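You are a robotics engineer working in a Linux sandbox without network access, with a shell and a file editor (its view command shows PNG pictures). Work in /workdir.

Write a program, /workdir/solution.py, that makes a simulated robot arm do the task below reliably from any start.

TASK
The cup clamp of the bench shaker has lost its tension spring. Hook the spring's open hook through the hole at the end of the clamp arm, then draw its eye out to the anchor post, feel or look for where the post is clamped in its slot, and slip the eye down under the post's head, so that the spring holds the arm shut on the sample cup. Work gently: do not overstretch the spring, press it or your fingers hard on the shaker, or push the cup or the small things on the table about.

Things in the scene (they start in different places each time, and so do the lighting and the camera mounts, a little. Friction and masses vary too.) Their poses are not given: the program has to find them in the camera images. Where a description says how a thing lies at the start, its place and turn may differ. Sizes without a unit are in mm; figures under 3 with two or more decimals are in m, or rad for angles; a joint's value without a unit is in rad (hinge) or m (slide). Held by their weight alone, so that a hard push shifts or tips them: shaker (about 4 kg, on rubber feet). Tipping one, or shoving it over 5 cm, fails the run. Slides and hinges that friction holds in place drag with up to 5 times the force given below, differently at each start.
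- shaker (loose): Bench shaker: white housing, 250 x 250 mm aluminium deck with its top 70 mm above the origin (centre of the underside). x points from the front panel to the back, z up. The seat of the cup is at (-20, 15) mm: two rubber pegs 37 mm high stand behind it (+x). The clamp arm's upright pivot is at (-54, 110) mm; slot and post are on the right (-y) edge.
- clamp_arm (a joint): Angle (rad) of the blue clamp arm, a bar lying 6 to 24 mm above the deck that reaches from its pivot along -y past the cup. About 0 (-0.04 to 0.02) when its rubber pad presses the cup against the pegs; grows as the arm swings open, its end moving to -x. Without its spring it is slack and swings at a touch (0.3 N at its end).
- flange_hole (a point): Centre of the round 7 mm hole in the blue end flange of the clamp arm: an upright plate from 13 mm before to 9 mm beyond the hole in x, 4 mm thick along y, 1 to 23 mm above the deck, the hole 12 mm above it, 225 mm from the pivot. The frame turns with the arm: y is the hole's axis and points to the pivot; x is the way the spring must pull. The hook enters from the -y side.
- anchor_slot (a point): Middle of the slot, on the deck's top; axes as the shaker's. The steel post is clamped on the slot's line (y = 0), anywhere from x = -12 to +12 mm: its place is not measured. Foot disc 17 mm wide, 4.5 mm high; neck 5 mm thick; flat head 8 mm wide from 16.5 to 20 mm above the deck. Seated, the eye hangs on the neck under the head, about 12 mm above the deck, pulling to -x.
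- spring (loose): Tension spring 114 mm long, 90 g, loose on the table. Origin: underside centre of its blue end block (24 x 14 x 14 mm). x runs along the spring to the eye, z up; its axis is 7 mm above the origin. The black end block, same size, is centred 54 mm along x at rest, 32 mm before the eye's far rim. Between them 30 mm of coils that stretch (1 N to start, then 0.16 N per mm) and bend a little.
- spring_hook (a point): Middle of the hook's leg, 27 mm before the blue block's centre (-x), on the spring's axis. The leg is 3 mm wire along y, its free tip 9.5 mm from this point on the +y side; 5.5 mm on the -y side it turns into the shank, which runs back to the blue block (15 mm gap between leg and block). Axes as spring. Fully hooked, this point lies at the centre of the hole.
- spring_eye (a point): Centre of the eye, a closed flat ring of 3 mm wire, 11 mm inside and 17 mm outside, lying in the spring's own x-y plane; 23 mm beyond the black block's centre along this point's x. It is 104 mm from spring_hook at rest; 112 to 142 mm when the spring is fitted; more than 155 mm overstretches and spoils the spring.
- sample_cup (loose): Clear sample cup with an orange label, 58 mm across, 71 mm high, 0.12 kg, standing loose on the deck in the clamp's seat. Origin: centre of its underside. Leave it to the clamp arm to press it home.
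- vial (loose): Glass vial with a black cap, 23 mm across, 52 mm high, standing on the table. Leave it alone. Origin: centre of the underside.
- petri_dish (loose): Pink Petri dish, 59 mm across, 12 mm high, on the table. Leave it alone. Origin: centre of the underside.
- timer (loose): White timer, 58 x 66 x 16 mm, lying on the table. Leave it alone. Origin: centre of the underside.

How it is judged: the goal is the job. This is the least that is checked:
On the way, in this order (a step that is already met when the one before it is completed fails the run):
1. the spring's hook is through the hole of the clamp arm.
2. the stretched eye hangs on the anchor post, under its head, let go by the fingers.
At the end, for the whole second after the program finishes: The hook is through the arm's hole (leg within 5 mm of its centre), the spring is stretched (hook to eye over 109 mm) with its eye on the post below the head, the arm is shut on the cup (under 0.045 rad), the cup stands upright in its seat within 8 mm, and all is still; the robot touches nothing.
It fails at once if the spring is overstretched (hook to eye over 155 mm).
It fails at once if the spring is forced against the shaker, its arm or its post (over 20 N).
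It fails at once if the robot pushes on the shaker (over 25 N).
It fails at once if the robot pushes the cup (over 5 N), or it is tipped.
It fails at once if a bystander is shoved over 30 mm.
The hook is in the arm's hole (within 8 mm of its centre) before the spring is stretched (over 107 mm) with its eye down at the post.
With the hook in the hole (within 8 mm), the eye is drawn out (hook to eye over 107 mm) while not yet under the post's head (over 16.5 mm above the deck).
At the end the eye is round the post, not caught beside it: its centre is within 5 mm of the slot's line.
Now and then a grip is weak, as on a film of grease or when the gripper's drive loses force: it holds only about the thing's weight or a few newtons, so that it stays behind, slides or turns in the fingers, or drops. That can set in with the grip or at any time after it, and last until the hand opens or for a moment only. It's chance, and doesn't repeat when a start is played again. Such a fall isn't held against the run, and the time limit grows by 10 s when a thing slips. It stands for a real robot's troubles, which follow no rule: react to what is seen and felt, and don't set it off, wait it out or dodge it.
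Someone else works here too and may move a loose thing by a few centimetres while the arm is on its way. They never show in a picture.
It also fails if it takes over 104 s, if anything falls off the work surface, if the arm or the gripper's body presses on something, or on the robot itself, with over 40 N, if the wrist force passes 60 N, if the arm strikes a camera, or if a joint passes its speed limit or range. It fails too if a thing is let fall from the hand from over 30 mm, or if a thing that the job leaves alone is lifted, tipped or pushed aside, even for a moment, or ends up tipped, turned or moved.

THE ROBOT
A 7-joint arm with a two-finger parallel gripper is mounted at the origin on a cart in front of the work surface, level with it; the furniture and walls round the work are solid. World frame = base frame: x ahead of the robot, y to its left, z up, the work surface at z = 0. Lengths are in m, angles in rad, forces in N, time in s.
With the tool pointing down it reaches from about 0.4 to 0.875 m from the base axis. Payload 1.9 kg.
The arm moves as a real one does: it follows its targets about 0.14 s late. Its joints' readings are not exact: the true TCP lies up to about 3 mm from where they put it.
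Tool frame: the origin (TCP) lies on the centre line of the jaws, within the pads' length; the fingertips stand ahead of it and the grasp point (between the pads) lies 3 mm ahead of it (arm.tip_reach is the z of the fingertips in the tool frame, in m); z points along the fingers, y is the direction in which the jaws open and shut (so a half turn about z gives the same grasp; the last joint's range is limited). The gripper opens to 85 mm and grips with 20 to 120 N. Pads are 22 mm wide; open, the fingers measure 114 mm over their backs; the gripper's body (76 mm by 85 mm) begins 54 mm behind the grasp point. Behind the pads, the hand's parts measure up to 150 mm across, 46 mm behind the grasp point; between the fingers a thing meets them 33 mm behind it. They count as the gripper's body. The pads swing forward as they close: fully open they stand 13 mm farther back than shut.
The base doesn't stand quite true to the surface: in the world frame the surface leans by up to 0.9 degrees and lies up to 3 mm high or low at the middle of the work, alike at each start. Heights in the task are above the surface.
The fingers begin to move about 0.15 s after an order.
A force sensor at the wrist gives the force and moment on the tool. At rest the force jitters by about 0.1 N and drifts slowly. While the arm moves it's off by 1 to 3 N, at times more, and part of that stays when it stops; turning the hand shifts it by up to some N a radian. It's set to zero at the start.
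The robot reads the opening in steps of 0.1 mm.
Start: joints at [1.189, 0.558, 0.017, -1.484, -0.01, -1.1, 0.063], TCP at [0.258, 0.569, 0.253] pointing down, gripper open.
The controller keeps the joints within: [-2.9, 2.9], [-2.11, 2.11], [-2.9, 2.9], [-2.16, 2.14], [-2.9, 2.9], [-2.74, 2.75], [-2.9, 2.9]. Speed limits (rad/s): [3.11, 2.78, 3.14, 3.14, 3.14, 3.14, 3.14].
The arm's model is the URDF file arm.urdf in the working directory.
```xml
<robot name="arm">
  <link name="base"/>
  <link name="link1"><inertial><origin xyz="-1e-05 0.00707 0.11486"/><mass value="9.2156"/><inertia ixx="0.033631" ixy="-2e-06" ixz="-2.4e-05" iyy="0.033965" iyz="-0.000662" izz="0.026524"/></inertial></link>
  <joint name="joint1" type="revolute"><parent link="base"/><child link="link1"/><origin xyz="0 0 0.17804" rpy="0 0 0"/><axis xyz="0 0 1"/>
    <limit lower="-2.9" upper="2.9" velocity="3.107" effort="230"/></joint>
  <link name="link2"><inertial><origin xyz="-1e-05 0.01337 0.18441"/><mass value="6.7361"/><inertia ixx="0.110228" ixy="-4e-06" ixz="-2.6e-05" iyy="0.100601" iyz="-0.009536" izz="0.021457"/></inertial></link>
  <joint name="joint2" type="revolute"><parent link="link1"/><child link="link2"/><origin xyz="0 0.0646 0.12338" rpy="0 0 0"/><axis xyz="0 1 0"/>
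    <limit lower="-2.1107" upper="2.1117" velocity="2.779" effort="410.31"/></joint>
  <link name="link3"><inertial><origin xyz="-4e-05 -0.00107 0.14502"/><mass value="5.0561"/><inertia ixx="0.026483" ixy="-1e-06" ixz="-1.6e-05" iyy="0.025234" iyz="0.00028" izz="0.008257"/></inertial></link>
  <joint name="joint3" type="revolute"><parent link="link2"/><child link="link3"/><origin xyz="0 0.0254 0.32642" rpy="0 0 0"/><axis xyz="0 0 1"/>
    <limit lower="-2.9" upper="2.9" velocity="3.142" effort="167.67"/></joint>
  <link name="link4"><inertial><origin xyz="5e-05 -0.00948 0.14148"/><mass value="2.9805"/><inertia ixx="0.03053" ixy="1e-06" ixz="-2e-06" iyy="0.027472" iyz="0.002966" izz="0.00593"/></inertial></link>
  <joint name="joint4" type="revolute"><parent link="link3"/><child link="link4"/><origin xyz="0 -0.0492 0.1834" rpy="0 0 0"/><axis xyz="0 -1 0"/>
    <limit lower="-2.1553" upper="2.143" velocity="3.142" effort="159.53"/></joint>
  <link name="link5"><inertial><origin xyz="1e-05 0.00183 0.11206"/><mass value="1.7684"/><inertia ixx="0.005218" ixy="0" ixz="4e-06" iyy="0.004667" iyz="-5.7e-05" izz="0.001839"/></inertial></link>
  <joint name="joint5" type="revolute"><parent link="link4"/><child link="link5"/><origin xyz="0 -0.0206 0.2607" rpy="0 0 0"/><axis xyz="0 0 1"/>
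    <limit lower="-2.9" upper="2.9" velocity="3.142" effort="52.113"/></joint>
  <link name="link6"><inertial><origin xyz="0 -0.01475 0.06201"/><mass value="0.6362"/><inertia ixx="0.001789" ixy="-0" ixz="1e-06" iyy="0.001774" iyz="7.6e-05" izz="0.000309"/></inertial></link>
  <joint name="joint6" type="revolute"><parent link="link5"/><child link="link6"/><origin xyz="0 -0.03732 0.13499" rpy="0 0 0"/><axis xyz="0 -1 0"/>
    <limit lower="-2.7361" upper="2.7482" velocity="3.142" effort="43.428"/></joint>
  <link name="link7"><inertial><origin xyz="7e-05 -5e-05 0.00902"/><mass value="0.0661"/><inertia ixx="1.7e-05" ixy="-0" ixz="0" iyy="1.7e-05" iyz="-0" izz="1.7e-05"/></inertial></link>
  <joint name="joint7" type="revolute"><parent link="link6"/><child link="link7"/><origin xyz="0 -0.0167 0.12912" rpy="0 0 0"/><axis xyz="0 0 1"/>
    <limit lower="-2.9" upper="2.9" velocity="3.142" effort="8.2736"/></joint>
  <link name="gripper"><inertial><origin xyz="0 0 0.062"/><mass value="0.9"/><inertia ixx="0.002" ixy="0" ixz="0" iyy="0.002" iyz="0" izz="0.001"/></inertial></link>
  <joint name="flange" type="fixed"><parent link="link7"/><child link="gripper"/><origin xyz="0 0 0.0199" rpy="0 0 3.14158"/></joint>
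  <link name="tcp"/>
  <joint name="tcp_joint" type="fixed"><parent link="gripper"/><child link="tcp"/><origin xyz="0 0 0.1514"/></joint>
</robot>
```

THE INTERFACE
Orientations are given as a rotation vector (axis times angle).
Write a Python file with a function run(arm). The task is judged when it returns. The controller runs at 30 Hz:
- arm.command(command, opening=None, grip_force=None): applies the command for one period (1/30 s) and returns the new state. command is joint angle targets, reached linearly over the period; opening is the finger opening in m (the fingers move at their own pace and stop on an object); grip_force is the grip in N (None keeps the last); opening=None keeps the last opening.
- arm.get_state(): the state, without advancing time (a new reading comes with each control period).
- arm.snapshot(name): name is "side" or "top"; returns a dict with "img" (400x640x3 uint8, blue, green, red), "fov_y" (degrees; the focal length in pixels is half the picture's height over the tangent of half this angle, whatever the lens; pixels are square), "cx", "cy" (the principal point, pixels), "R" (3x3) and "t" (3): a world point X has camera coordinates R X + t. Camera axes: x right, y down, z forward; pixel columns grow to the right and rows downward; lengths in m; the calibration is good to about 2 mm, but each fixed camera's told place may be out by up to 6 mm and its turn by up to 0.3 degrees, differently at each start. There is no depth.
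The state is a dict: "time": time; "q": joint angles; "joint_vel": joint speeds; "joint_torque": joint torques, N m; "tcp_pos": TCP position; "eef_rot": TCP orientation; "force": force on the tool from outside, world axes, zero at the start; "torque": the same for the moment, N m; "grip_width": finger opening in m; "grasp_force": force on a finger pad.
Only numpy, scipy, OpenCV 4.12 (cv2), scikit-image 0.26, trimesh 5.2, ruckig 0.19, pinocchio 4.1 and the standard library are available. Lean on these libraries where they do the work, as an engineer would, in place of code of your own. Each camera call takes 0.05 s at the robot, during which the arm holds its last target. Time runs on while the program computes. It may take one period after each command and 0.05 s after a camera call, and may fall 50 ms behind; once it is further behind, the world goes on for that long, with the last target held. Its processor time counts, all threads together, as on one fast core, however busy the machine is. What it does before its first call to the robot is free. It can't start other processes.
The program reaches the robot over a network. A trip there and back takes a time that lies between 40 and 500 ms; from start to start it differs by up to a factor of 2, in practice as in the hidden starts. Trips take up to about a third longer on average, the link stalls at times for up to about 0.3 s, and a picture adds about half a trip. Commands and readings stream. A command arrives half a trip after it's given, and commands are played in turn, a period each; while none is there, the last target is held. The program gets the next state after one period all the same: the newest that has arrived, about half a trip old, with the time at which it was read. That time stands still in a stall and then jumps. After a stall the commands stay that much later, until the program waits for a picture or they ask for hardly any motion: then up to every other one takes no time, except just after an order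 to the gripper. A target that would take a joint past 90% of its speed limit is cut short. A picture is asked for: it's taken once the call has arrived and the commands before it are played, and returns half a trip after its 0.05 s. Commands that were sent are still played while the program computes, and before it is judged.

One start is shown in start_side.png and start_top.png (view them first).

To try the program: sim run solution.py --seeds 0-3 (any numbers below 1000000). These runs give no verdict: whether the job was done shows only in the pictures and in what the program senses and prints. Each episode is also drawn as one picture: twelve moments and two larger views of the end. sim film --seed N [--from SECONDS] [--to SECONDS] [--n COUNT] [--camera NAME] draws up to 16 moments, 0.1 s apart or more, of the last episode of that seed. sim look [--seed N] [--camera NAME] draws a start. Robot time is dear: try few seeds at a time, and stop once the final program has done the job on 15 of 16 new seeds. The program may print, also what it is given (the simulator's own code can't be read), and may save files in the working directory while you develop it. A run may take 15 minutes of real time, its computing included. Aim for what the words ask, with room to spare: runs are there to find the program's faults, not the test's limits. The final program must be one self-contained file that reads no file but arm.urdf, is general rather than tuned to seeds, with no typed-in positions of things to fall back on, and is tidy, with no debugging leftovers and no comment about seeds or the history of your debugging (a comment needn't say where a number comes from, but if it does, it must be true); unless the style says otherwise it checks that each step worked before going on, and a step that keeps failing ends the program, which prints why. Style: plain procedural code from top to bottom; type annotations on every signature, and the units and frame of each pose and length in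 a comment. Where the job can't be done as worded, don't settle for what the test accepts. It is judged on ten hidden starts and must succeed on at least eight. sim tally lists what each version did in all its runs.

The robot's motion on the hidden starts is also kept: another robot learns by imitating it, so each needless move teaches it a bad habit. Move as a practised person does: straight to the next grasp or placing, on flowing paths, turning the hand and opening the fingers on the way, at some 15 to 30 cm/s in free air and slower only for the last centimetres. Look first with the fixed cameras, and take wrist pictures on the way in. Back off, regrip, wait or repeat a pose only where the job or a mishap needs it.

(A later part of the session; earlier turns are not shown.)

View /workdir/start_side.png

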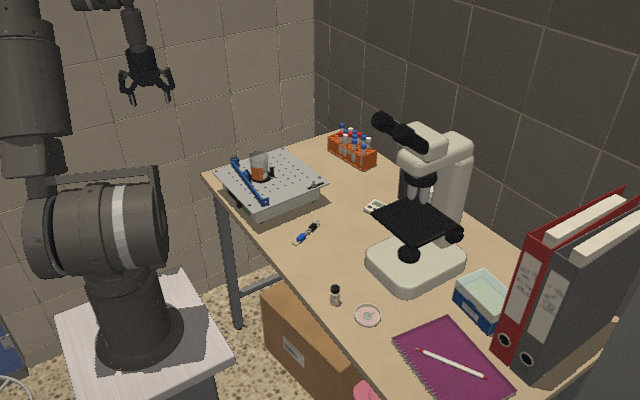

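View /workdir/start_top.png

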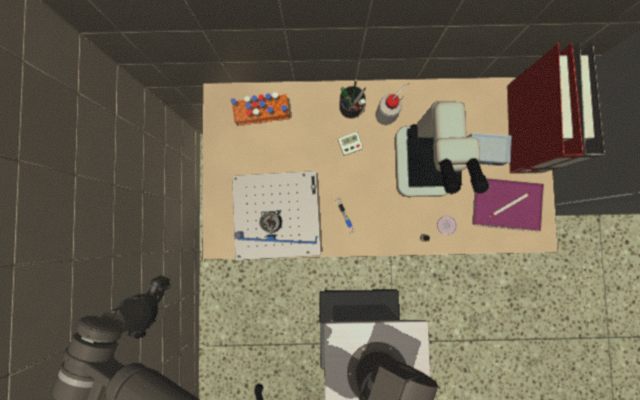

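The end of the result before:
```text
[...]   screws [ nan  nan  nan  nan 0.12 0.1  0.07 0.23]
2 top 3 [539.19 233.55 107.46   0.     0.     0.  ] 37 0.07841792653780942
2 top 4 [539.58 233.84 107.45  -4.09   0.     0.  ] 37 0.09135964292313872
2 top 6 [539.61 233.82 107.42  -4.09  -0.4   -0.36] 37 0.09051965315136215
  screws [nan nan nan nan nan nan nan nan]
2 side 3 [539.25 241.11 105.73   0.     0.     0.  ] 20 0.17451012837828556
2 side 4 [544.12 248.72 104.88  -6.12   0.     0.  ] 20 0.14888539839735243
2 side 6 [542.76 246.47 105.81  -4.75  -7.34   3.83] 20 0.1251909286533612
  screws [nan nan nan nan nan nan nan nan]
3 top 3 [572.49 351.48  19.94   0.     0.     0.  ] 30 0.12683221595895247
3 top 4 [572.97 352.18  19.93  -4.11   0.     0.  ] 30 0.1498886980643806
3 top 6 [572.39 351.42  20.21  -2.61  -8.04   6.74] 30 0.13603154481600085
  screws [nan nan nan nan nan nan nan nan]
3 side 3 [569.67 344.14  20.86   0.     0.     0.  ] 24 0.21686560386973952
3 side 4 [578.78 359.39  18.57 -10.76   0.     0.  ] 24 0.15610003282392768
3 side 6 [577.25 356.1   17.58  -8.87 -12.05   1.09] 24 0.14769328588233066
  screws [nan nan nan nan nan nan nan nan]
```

```bash
cd /workdir; cat > exp1.py <<'E'
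import numpy as np, pickle, cv2, pinocchio as pin
from scipy.spatial.transform import Rotation as Ro
M=pin.buildModelFromUrdf('arm.urdf'); D=M.createData(); F=M.getFrameId('tcp')
def Rz(a): return Ro.from_rotvec([0,0,a]).as_matrix()
def ik(q,p,R):
    q=q.copy()
    for _ in range(4):
        pin.framesForwardKinematics(M,D,q); T=D.oMf[F]
        e=np.r_[p-T.translation,pin.log3(R@T.rotation.T)]
        J=pin.computeFrameJacobian(M,D,q,F,pin.LOCAL_WORLD_ALIGNED); Ji=np.linalg.pinv(J)
        n=np.zeros(7); n[2]=-0.02*q[2]
        q+=Ji@e+n-Ji@J@n
    return q
def back(c,uv,z):
    f=200/np.tan(np.radians(c['fov_y']/2)); d=c['R'].T@np.r_[(uv[0]-c['cx'])/f,(uv[1]-c['cy'])/f,1]; o=-c['R'].T@c['t']; return o+d*(z-o[2])/d[2]
def run(arm):
    log=[];pics=[]; s=arm.get_state(); S=dict(q=s['q'].copy(),p=s['tcp_pos'].copy(),a=np.arctan2(*Ro.from_rotvec(s['eef_rot']).as_matrix()[1::-1,0]),s=s)
    def cmd(p,a,o=None,g=None):
        S['q']=ik(S['q'],p,Rz(a)@np.diag([1,-1,-1.])); S['p']=p; S['a']=a
        S['s']=arm.command(S['q'],o,g); log.append((p.copy(),a,S['s'])); return S['s']
    def mv(p,a,T,o=None,g=None):
        p0,a0=S['p'],S['a']; n=int(T*30)
        for i in range(1,n+1):
            u=i/n; u=u**3*(10-15*u+6*u*u); cmd(p0+(np.array(p)-p0)*u,a0+(a-a0)*u,o,g)
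    def snap(tag):
        mv(S['p'],S['a'],.3)
        for n in('side','top'): pics.append((tag,n,arm.snapshot(n),arm.get_state(),S['p'],S['a']))
    snap('start'); c=pics[1][2]; im=c['img'].astype(float)
    b=((im[...,0]-im[...,2])>70).astype(np.uint8); n,l,st,ce=cv2.connectedComponentsWithStats(b)
    cand=[(back(c,ce[i],.012),st[i,4]) for i in range(1,n) if 20<st[i,4]<60]
    B=min(cand,key=lambda x:np.hypot(x[0][0]-.5,x[0][1]-.05))[0]
    n,l,st,ce=cv2.connectedComponentsWithStats((im.max(2)<75).astype(np.uint8))
    K=min([back(c,ce[i],.012) for i in range(1,n) if st[i,4]>15],key=lambda x:abs(np.linalg.norm(x-B)-.054))
    a=np.arctan2(K[1]-B[1],K[0]-B[0]); print(B,K,a)
    mv([K[0],K[1],.2],a,2.5,.04); mv([K[0],K[1],.05],a,1.2); snap('hover'); mv([K[0],K[1],.03],a,.7); mv(S['p'],a,.7)
    f0=S['s']['force'][2]
    while S['s']['force'][2]-f0<4 and S['p'][2]>.005: cmd(S['p']-[0,0,.004/30],a)
    zc=S['s']['tcp_pos'][2]; print('touch',zc,S['p'][2]); mv(S['p'],a,.8); print(S['s']['force'],S['s']['tcp_pos'],S['p'])
    mv([K[0],K[1],zc+.003],a,.5); snap('open'); mv(S['p'],a,1.2,0.0,40); print('w',S['s']['grip_width'],S['s']['grasp_force'],S['s']['force']); snap('closed')
    z0=S['p'][2]; mv(S['p']+[0,0,.04],a,1); snap('lift'); print(S['s']['force'],S['s']['torque'])
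    sh=np.array([.58,.238,0]); ya=-.12
    mv(S['p']+[0,0,.05],a,1); 
    P=sh+Rz(ya)@[.01,-.145,0]; P[2]=z0+.082; mv(P,ya-.15,1.2); snap('near')
    P=sh+Rz(ya)@[.06,-.115,0]; P[2]=z0+.105; mv(S['p']+[0,0,.03],ya,.6); mv(P,ya,1.); snap('post')
    pickle.dump((log,pics),open('data/e1.pkl','wb'))
E
sim run exp1.py --seeds 0; cat > v5.py <<'E'
import pickle,cv2,numpy as np
log,pics=pickle.load(open('data/e1.pkl','rb'))
S=[cv2.resize(p[2]['img'][130:270,250:370],None,fx=5,fy=5,interpolation=cv2.INTER_CUBIC) for p in pics[2:] if p[1]=='side']
cv2.imwrite('a.png',np.vstack([np.hstack(S[:3]),np.hstack(S[3:6])]))
S=[cv2.resize(p[2]['img'][110:290,230:430],None,fx=3,fy=3,interpolation=cv2.INTER_CUBIC) for p in pics[2:] if p[1]=='top']
cv2.imwrite('b.png',np.vstack([np.hstack(S[:3]),np.hstack(S[3:6])]))
np.set_printoptions(precision=2,suppress=True,linewidth=150)
for p,a,s in log[::4]: print('%.2f'%s['time'],p*1e3,s['tcp_pos']*1e3,s['force'],s['torque']*10,'%.1f %.1f'%(s['grip_width']*1e3,s['grasp_force']))
E
python v5.py
```

View /workdir/a.png

View /workdir/b.png

```text
seed 0: ran (25.0 s, 0.15 s of it while the program computed)
  peaks (forces smoothed over 0.04 s; joint_speed as a share of its limit): {'wrist_N': 46.36, 'joint_speed': 0.28}
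  printed:
    [0.43951182 0.00332877 0.012     ] [0.49285557 0.00440727 0.012     ] 0.020215201652162847
    touch 0.018323999448327792 0.016666666666666746
    [-7.26069338  0.83271506 35.69434344] [0.49293526 0.00432727 0.01807738] [0.49285557 0.00440727 0.01666667]
    w 0.012851999999999999 62.84394315909594 [ 0.87444654 -3.33581327 39.58588901]
    [ 1.29810517 -1.24229635 -0.91120681] [-0.02758856 -0.07274991 -0.01558101]
seed 0 drawn, picture: /workdir/pics/film_5_0.png
1 run
0.00 [257.4  569.21 252.41] [257.4  569.21 252.41] [0. 0. 0.] [-0.04 -0.03 -0.07] 85.4 0.0
0.04 [257.4  569.21 252.41] [257.4  569.22 252.52] [ 0.41 -0.07  0.19] [0.04 0.   0.2 ] 85.4 0.0
0.18 [257.4  569.21 252.41] [257.43 569.26 253.18] [-0.19  0.14  0.28] [0.07 0.06 0.12] 85.4 0.0
1.18 [257.73 568.42 252.34] [257.44 569.35 253.41] [ 0.08  0.08 -0.13] [-0.04  0.02  0.24] 85.4 0.0
1.27 [259.82 563.4  251.87] [257.45 569.35 253.41] [ 0.11  0.13 -0.05] [-0.08 -0.24  0.03] 85.4 0.0
1.44 [264.88 551.27 250.75] [257.52 569.29 253.43] [ 0.06  0.11 -0.17] [-0.   -0.01  0.02] 80.9 0.0
1.56 [273.57 530.42 248.81] [258.25 569.16 253.5 ] [-0.44  0.3  -0.07] [ 0.13 -0.02  0.01] 65.1 0.0
1.69 [286.09 500.38 246.03] [258.92 564.54 249.98] [-0.29  0.22 -0.72] [0.19 0.29 0.13] 45.3 0.0
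1.81 [302.26 461.6  242.43] [260.8  554.25 247.02] [-0.88  1.16 -1.06] [ 0.34  0.28 -0.09] 40.0 0.0
1.96 [321.55 415.32 238.13] [271.67 530.75 247.14] [ 0.93 -0.45 -0.17] [ 0.34  0.23 -0.12] 40.0 0.0
2.09 [343.21 363.36 233.31] [284.74 500.91 245.09] [-0.07  1.01 -0.22] [0.2  0.35 0.04] 40.0 0.0
2.23 [366.31 307.97 228.17] [301.11 462.52 241.68] [-0.93 -0.08  0.52] [ 0.32  0.06 -0.15] 40.0 0.0
2.34 [389.8  251.61 222.94] [318.08 422.73 238.3 ] [ 0.88  1.68 -0.19] [ 0.31 -0.07 -0.06] 40.0 0.0
2.51 [412.63 196.85 217.86] [345.46 358.35 232.76] [-0.98 -1.31 -1.44] [-0.04 -0.28  0.  ] 40.0 0.0
2.63 [433.78 146.11 213.15] [367.37 306.54 228.19] [ 0.9  -0.72 -0.21] [-0.08 -0.47 -0.26] 40.0 0.0
2.76 [452.35 101.56 209.02] [389.48 253.99 223.44] [ 2.78  1.94 -2.04] [-0.03 -0.46 -0.1 ] 40.0 0.0
2.91 [467.65  64.88 205.61] [415.11 192.88 218.59] [ 1.98 -1.61 -0.94] [-0.34 -0.5  -0.23] 40.0 0.0
3.03 [479.22  37.12 203.04] [434.65 145.77 216.12] [ 2.5  -1.92  2.98] [-0.23 -0.94 -0.14] 40.0 0.0
3.14 [486.97  18.54 201.31] [445.82 107.41 210.83] [ 1.38 -0.94  0.18] [-0.47 -0.57 -0.13] 40.0 0.0
3.30 [491.2    8.38 200.37] [461.3   59.61 205.7 ] [ 1.63 -2.53 -0.65] [-0.99 -0.61 -0.06] 40.0 0.0
3.43 [492.71   4.75 200.03] [472.54  33.33 202.93] [ 1.14 -1.37  0.9 ] [-0.66 -0.52 -0.09] 40.0 0.0
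3.57 [492.86   4.41 199.97] [480.05  16.82 200.86] [ 1.39 -2.44 -0.42] [-0.66 -0.51 -0.06] 40.0 0.0
3.68 [492.86   4.41 196.77] [485.51   7.82 200.41] [ 1.33 -1.69  0.04] [-0.62 -0.31 -0.12] 40.0 0.0
3.83 [492.86   4.41 184.47] [490.67   4.93 200.05] [ 1.68 -1.59  0.24] [-0.6  -0.48 -0.23] 40.0 0.0
3.98 [492.86   4.41 162.1 ] [492.54   4.79 199.17] [ 0.98 -1.25 -0.14] [-0.4  -0.42 -0.15] 40.0 0.0
4.08 [492.86   4.41 132.8 ] [494.64   5.02 198.55] [ 1.05 -1.48  0.85] [-0.5   0.13  0.01] 40.0 0.0
4.23 [492.86   4.41 101.99] [496.68   4.99 185.4 ] [ 1.15 -2.42  1.01] [-0.6  -0.28 -0.07] 40.0 0.0
4.36 [492.86   4.41  75.58] [496.12   4.88 163.59] [ 1.07 -1.46 -0.52] [-0.37 -0.39 -0.25] 40.0 0.0
4.47 [492.86   4.41  58.06] [496.21   4.86 138.38] [ 1.85 -0.23 -0.88] [-0.42 -0.46 -0.03] 40.0 0.0
4.63 [492.86   4.41  50.76] [495.8    4.81 101.91] [ 2.14 -0.99 -0.69] [-0.3  -0.35 -0.31] 40.0 0.0
4.77 [492.86   4.41  50.  ] [495.12   4.82  75.58] [ 0.23 -2.66 -0.1 ] [-0.41 -0.25 -0.07] 40.0 0.0
4.90 [492.86   4.41  50.  ] [494.34   4.63  58.17] [ 1.82 -1.81 -0.3 ] [-0.58 -0.42 -0.17] 40.0 0.0
5.03 [492.86   4.41  50.  ] [493.41   4.47  51.2 ] [ 1.41 -1.44 -0.53] [-0.31 -0.53 -0.22] 40.0 0.0
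5.97 [492.86   4.41  48.98] [492.79   4.39  49.86] [ 1.35 -1.4   0.07] [-0.31 -0.4  -0.17] 40.0 0.0
6.11 [492.86   4.41  44.3 ] [492.78   4.39  49.85] [ 1.35 -1.43  0.04] [-0.43 -0.38 -0.14] 40.0 0.0
6.22 [492.86   4.41  37.36] [492.64   4.38  49.82] [ 1.36 -1.7  -0.05] [-0.56 -0.43 -0.33] 40.0 0.0
6.37 [492.86   4.41  31.83] [493.71   4.6   49.33] [ 1.39 -1.3   0.24] [-0.4  -0.66 -0.17] 40.0 0.0
6.46 [492.86   4.41  30.02] [494.01   4.55  46.75] [ 1.26 -1.31  0.1 ] [-0.44 -0.53 -0.16] 40.0 0.0
6.62 [492.86   4.41  30.  ] [493.05   4.39  37.25] [ 0.96 -1.22  0.06] [-0.53 -0.12 -0.05] 40.0 0.0
6.76 [492.86   4.41  30.  ] [492.41   4.35  31.32] [ 0.98 -1.29 -0.19] [-0.33 -0.49  0.04] 40.0 0.0
6.91 [492.86   4.41  30.  ] [492.58   4.36  29.76] [ 0.98 -0.9   0.15] [-0.3  -0.4  -0.22] 40.0 0.0
7.03 [492.86   4.41  30.  ] [492.68   4.38  29.68] [ 1.11 -1.11 -0.12] [-0.49 -0.22  0.03] 40.0 0.0
7.17 [492.86   4.41  30.  ] [492.62   4.39  29.56] [ 1.06 -0.9   0.17] [-0.35 -0.3  -0.15] 40.0 0.0
7.30 [492.86   4.41  29.73] [492.57   4.39  29.47] [ 1.18 -1.04 -0.13] [-0.45 -0.31 -0.08] 40.0 0.0
7.41 [492.86   4.41  29.2 ] [492.52   4.38  29.39] [ 1.1  -1.08 -0.03] [-0.42 -0.34 -0.3 ] 40.0 0.0
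7.56 [492.86   4.41  28.67] [492.48   4.38  29.29] [ 1.4  -1.08 -0.16] [-0.25 -0.43 -0.02] 40.0 0.0
7.69 [492.86   4.41  28.13] [492.61   4.38  29.2 ] [ 1.45 -0.91 -0.13] [-0.54 -0.46 -0.25] 40.0 0.0
7.83 [492.86   4.41  27.6 ] [492.85   4.41  29.1 ] [ 1.5  -0.92 -0.13] [-0.36 -0.49 -0.3 ] 40.0 0.0
7.97 [492.86   4.41  27.07] [493.09   4.43  29.01] [ 1.48 -1.08 -0.1 ] [-0.36 -0.52 -0.16] 40.0 0.0
8.08 [492.86   4.41  26.53] [493.31   4.45  28.94] [ 1.66 -0.9  -0.  ] [-0.4  -0.4  -0.22] 40.0 0.0
8.23 [492.86   4.41  26.  ] [493.58   4.47  28.84] [ 1.48 -1.1   0.31] [-0.29 -0.54 -0.33] 40.0 0.0
8.37 [492.86   4.41  25.47] [493.34   4.45  27.85] [ 1.22 -1.76  0.05] [-0.42 -0.59 -0.21] 40.0 0.0
8.51 [492.86   4.41  24.93] [492.97   4.42  26.64] [ 1.39 -0.82  0.01] [-0.37 -0.4  -0.15] 40.0 0.0
8.62 [492.86   4.41  24.4 ] [492.89   4.41  26.02] [ 1.38 -1.6  -0.22] [-0.47 -0.62  0.07] 40.0 0.0
8.78 [492.86   4.41  23.87] [492.88   4.41  25.39] [ 1.8  -1.28 -0.08] [-0.39 -0.33 -0.09] 40.0 0.0
8.91 [492.86   4.41  23.33] [492.87   4.41  24.84] [ 1.33 -1.34  0.04] [-0.12 -0.27 -0.11] 40.0 0.0
9.00 [492.86   4.41  22.8 ] [492.86   4.41  24.46] [ 1.19 -1.51  0.24] [-0.39 -0.52 -0.11] 40.0 0.0
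9.17 [492.86   4.41  22.27] [492.86   4.41  23.79] [ 1.22 -1.41 -0.02] [-0.44 -0.28 -0.21] 40.0 0.0
9.30 [492.86   4.41  21.73] [492.85   4.41  23.25] [ 1.21 -1.47  0.21] [-0.42 -0.6  -0.26] 40.0 0.0
9.42 [492.86   4.41  21.2 ] [492.86   4.41  22.79] [ 1.3  -1.38  0.13] [-0.48 -0.42 -0.28] 40.0 0.0
9.56 [492.86   4.41  20.67] [492.86   4.41  22.22] [ 1.45 -1.39 -0.05] [-0.48 -0.47 -0.21] 40.0 0.0
9.70 [492.86   4.41  20.13] [492.85   4.4   21.67] [ 1.3  -1.63  0.01] [-0.51 -0.27 -0.06] 40.0 0.0
9.84 [492.86   4.41  19.6 ] [492.86   4.41  21.15] [ 1.4  -1.59  0.27] [-0.46 -0.52 -0.14] 40.0 0.0
9.94 [492.86   4.41  19.07] [492.86   4.41  20.76] [ 1.28 -1.51  0.22] [-0.72 -0.69 -0.2 ] 40.0 0.0
10.08 [492.86   4.41  18.53] [492.86   4.4   20.19] [ 1.29 -1.31  0.19] [-0.5  -0.25 -0.16] 40.0 0.0
10.23 [492.86   4.41  18.  ] [492.86   4.41  19.58] [ 1.17 -1.32  0.22] [-0.31 -0.53 -0.14] 40.0 0.0
10.35 [492.86   4.41  17.47] [492.86   4.41  19.12] [ 1.39 -1.69  0.14] [-0.55 -0.42 -0.17] 40.0 0.0
10.50 [492.86   4.41  16.93] [492.85   4.41  18.52] [ 1.43 -1.23  0.28] [-0.42 -0.31 -0.13] 40.0 0.0
10.63 [492.86   4.41  16.67] [492.88   4.35  18.27] [-0.14  0.01 12.51] [-0.66  2.56 -0.59] 40.0 6.2
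10.75 [492.86   4.41  16.67] [492.9    4.3   18.19] [-1.87  0.97 20.04] [-0.64  5.46 -0.87] 40.0 9.9
10.91 [492.86   4.41  16.67] [492.9    4.28  18.1 ] [-3.85  2.93 32.63] [ 2.11  9.78 -0.61] 40.1 16.2
11.01 [492.86   4.41  16.67] [492.91   4.27  18.09] [-4.56  3.58 33.69] [ 3.69 10.82 -0.68] 40.1 16.7
11.17 [492.86   4.41  16.67] [492.92   4.27  18.09] [-5.09  4.27 33.64] [ 4.96 11.64 -0.63] 40.1 16.7
11.30 [492.86   4.41  16.67] [492.92   4.27  18.09] [-5.49  3.67 34.09] [ 4.25 12.43 -0.4 ] 40.1 16.9
11.44 [492.86   4.41  16.76] [492.94   4.33  18.08] [-7.22  0.93 35.57] [-1.25 15.8  -0.96] 40.1 17.8
11.57 [492.86   4.41  18.15] [492.93   4.32  18.08] [-7.2   1.04 35.64] [-1.41 15.52 -0.69] 40.1 17.8
11.68 [492.86   4.41  20.35] [492.93   4.32  18.08] [-7.24  0.84 35.63] [-1.47 15.66 -0.74] 40.1 17.8
11.83 [492.86   4.41  21.31] [492.93   4.33  18.08] [-7.16  0.96 35.56] [-1.35 15.65 -0.49] 40.1 17.8
11.97 [492.86   4.41  21.32] [492.93   4.32  18.08] [-7.1   1.02 35.55] [-1.45 15.5  -0.3 ] 40.1 17.8
12.10 [492.86   4.41  21.32] [492.95   4.33  18.23] [-2.77  0.73 15.17] [-0.2   7.41 -1.  ] 40.0 7.6
13.04 [492.86   4.41  21.32] [492.92   4.35  18.27] [-1.4   0.29 11.76] [-0.68  4.94 -0.69] 40.0 5.8
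13.19 [492.86   4.41  21.32] [492.92   4.35  18.27] [-1.35  0.3  11.66] [-0.58  5.19 -0.89] 40.0 5.8
13.31 [492.86   4.41  21.32] [492.91   4.35  18.27] [-1.37  0.27 11.68] [-0.4   4.94 -0.75] 40.0 5.8
13.45 [492.86   4.41  21.32] [493.21   3.58  18.99] [-4.08 -7.58 47.49] [-29.83  10.73  -1.14] 30.7 23.6
13.59 [492.86   4.41  21.32] [493.81   3.48  19.97] [ 0.31 -5.77 42.57] [-11.34   2.78  -0.06] 12.9 63.7
13.72 [492.86   4.41  21.32] [493.8    3.45  19.98] [ 0.71 -3.6  39.54] [-5.37  0.97  0.16] 12.9 62.8
13.85 [492.86   4.41  21.32] [493.8    3.45  19.98] [ 0.85 -3.38 39.58] [-5.23  0.91 -0.12] 12.9 62.8
13.99 [492.86   4.41  21.32] [493.8    3.44  19.98] [ 0.84 -3.43 39.67] [-5.1   0.99 -0.01] 12.9 62.8
14.09 [492.86   4.41  21.32] [493.8    3.44  19.98] [ 0.82 -3.39 39.56] [-5.18  0.99  0.18] 12.9 62.8
14.24 [492.86   4.41  21.32] [493.8    3.44  19.98] [ 0.86 -3.34 39.66] [-5.19  0.85  0.02] 12.9 62.8
14.38 [492.86   4.41  21.32] [493.8    3.45  19.98] [ 0.79 -3.5  39.51] [-5.23  0.9   0.14] 12.9 62.8
15.33 [492.86   4.41  21.34] [493.8    3.45  19.98] [ 0.83 -3.48 39.59] [-5.23  0.83  0.39] 12.9 62.8
15.47 [492.86   4.41  22.74] [493.8    3.44  19.97] [ 0.8  -3.53 39.53] [-5.28  0.97  0.08] 12.9 62.8
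15.56 [492.86   4.41  27.85] [493.8    3.44  19.98] [ 0.74 -3.6  39.63] [-5.35  0.93  0.12] 12.9 62.8
15.72 [492.86   4.41  36.38] [493.8    3.45  20.01] [ 1.32 -3.73 32.44] [-5.71  0.42  0.2 ] 12.9 60.1
15.86 [492.86   4.41  46.27] [493.4    3.72  20.65] [ 1.82 -1.37 -1.26] [-0.81 -0.88 -0.25] 12.9 38.9
16.01 [492.86   4.41  54.8 ] [491.89   4.33  27.32] [ 0.79 -1.13 -0.52] [-0.4  -0.78 -0.03] 12.9 39.0
16.13 [492.86   4.41  59.9 ] [491.67   4.32  37.64] [ 1.65 -1.26 -1.64] [-0.37 -0.52 -0.18] 12.9 39.0
16.27 [492.86   4.41  61.31] [490.77   4.26  48.15] [ 1.62 -1.73 -0.98] [-0.49 -0.56 -0.22] 12.9 39.0
16.40 [492.86   4.41  61.32] [489.49   4.16  55.64] [ 0.58 -1.8  -0.75] [-0.54 -0.43 -0.13] 12.9 39.0
16.53 [492.86   4.41  61.32] [489.6    4.18  59.56] [ 1.25 -0.91 -0.77] [-0.58 -0.62 -0.16] 12.9 39.0
17.40 [492.86   4.41  61.46] [492.79   4.42  61.2 ] [ 1.18 -1.44 -1.11] [-0.49 -0.61 -0.13] 12.9 39.0
17.56 [492.86   4.41  64.22] [492.81   4.43  61.21] [ 1.18 -1.54 -1.24] [-0.59 -0.58 -0.18] 12.9 39.0
17.68 [492.86   4.41  71.82] [492.81   4.43  61.21] [ 1.11 -1.44 -1.22] [-0.32 -0.64 -0.19] 12.9 39.0
17.81 [492.86   4.41  83.21] [492.68   4.42  61.69] [ 1.09 -1.39 -1.21] [-0.35 -0.65  0.03] 12.9 39.0
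17.93 [492.86   4.41  95.45] [492.51   4.37  64.19] [ 1.46 -0.54 -1.25] [-0.17 -0.54 -0.15] 12.9 39.0
18.08 [492.86   4.41 105.23] [492.55   3.91  73.44] [ 1.57 -0.71 -1.4 ] [-0.21 -0.69 -0.25] 12.9 39.0
18.21 [492.86   4.41 110.36] [492.9    3.95  84.63] [ 0.42 -1.88 -1.77] [-0.58 -0.56 -0.13] 12.9 39.0
18.31 [492.86   4.41 111.32] [493.15   3.98  94.  ] [ 1.44 -1.63 -0.82] [-0.61 -0.75 -0.02] 12.9 39.0
18.48 [493.77   5.43 111.23] [493.32   4.   106.66] [ 1.48 -1.66 -1.23] [-0.48 -0.79 -0.05] 12.9 39.0
18.59 [498.95  11.16 110.71] [493.22   3.99 110.4 ] [ 1.03 -1.01 -0.51] [-0.42 -0.77 -0.09] 12.9 39.0
18.76 [509.59  22.97 109.64] [493.08   3.98 111.4 ] [ 0.96 -1.14 -1.13] [-0.45 -0.53 -0.16] 12.9 39.0
18.88 [524.48  39.49 108.15] [495.34   4.42 112.51] [ 1.43 -1.58 -1.22] [-1.08 -0.56 -0.11] 12.9 39.0
19.02 [540.95  57.76 106.5 ] [502.39  12.31 113.22] [ 0.72 -2.26 -0.92] [-0.69 -0.4  -0.19] 12.9 39.0
19.15 [555.84  74.28 105.  ] [512.44  26.19 111.32] [ 0.22 -2.75 -0.54] [-0.71 -0.39 -0.28] 12.9 39.0
19.28 [566.48  86.09 103.94] [526.97  42.55 109.58] [-0.07 -1.61 -1.74] [-0.58 -0.62 -0.23] 12.9 39.0
19.42 [571.65  91.83 103.42] [542.92  60.72 107.71] [ 1.27 -1.39 -1.73] [-0.49 -0.73 -0.2 ] 12.9 39.0
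19.55 [572.57  92.85 103.32] [557.13  77.07 105.89] [ 1.56 -1.67 -1.71] [-0.29 -0.87 -0.31] 12.9 39.0
19.69 [572.57  92.85 103.32] [567.64  89.2  104.47] [ 1.46 -1.89 -1.72] [-0.49 -0.94 -0.1 ] 12.9 39.0
19.82 [572.57  92.85 103.32] [571.95  93.41 103.81] [ 1.22 -1.96 -1.37] [-0.44 -0.72 -0.15] 12.9 39.0
20.77 [572.57  92.85 104.39] [573.02  93.23 103.65] [ 1.31 -1.68 -0.9 ] [-0.68 -0.9  -0.4 ] 12.9 39.0
20.89 [572.57  92.85 112.28] [573.09  92.95 103.63] [ 1.42 -1.88 -0.86] [-0.66 -0.54 -0.28] 12.9 39.0
21.03 [572.57  92.85 124.37] [573.19  92.88 103.6 ] [ 1.28 -1.66 -0.88] [-0.78 -0.76 -0.07] 12.9 39.0
21.14 [572.57  92.85 132.26] [572.93  92.8  103.5 ] [ 1.56 -1.2  -1.33] [-0.59 -0.76 -0.21] 12.9 39.0
21.28 [572.59  92.85 133.32] [571.65  92.71 110.77] [ 1.37 -0.26 -1.28] [-0.51 -0.55 -0.17] 12.9 39.0
21.43 [574.46  93.69 133.08] [571.28  92.68 123.92] [ 1.75 -0.67 -0.96] [-0.34 -0.91 -0.06] 12.9 39.0
21.57 [581.25  96.73 132.18] [570.57  92.35 130.74] [ 1.59 -1.09 -1.38] [-0.66 -0.9  -0.28] 12.9 39.0
21.68 [592.61 101.81 130.69] [571.    92.4  132.09] [ 1.17 -1.31 -1.57] [-0.54 -0.51 -0.26] 12.9 39.0
21.82 [605.76 107.68 128.96] [575.03  93.28 134.65] [ 1.86 -1.58 -1.03] [-0.6  -0.56 -0.17] 12.9 39.0
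21.96 [617.12 112.76 127.47] [582.87  94.98 135.4 ] [ 1.16 -0.63 -0.75] [-0.58 -0.47  0.01] 12.9 39.0
22.10 [623.91 115.8  126.57] [594.71  99.17 131.81] [ 1.27 -2.48 -0.11] [-0.85 -0.59 -0.37] 12.9 39.0
22.15 [625.78 116.64 126.33] [599.33 101.78 130.43] [ 1.45 -1.44 -1.67] [-0.56 -0.86 -0.11] 12.9 39.0
22.35 [625.8  116.64 126.32] [616.47 111.66 126.86] [ 1.24 -0.64 -1.2 ] [-0.37 -0.91 -0.06] 12.9 39.0
22.51 [625.8  116.64 126.32] [622.25 115.02 125.84] [ 1.36 -1.35 -0.99] [-0.46 -0.71 -0.03] 12.9 39.0
```

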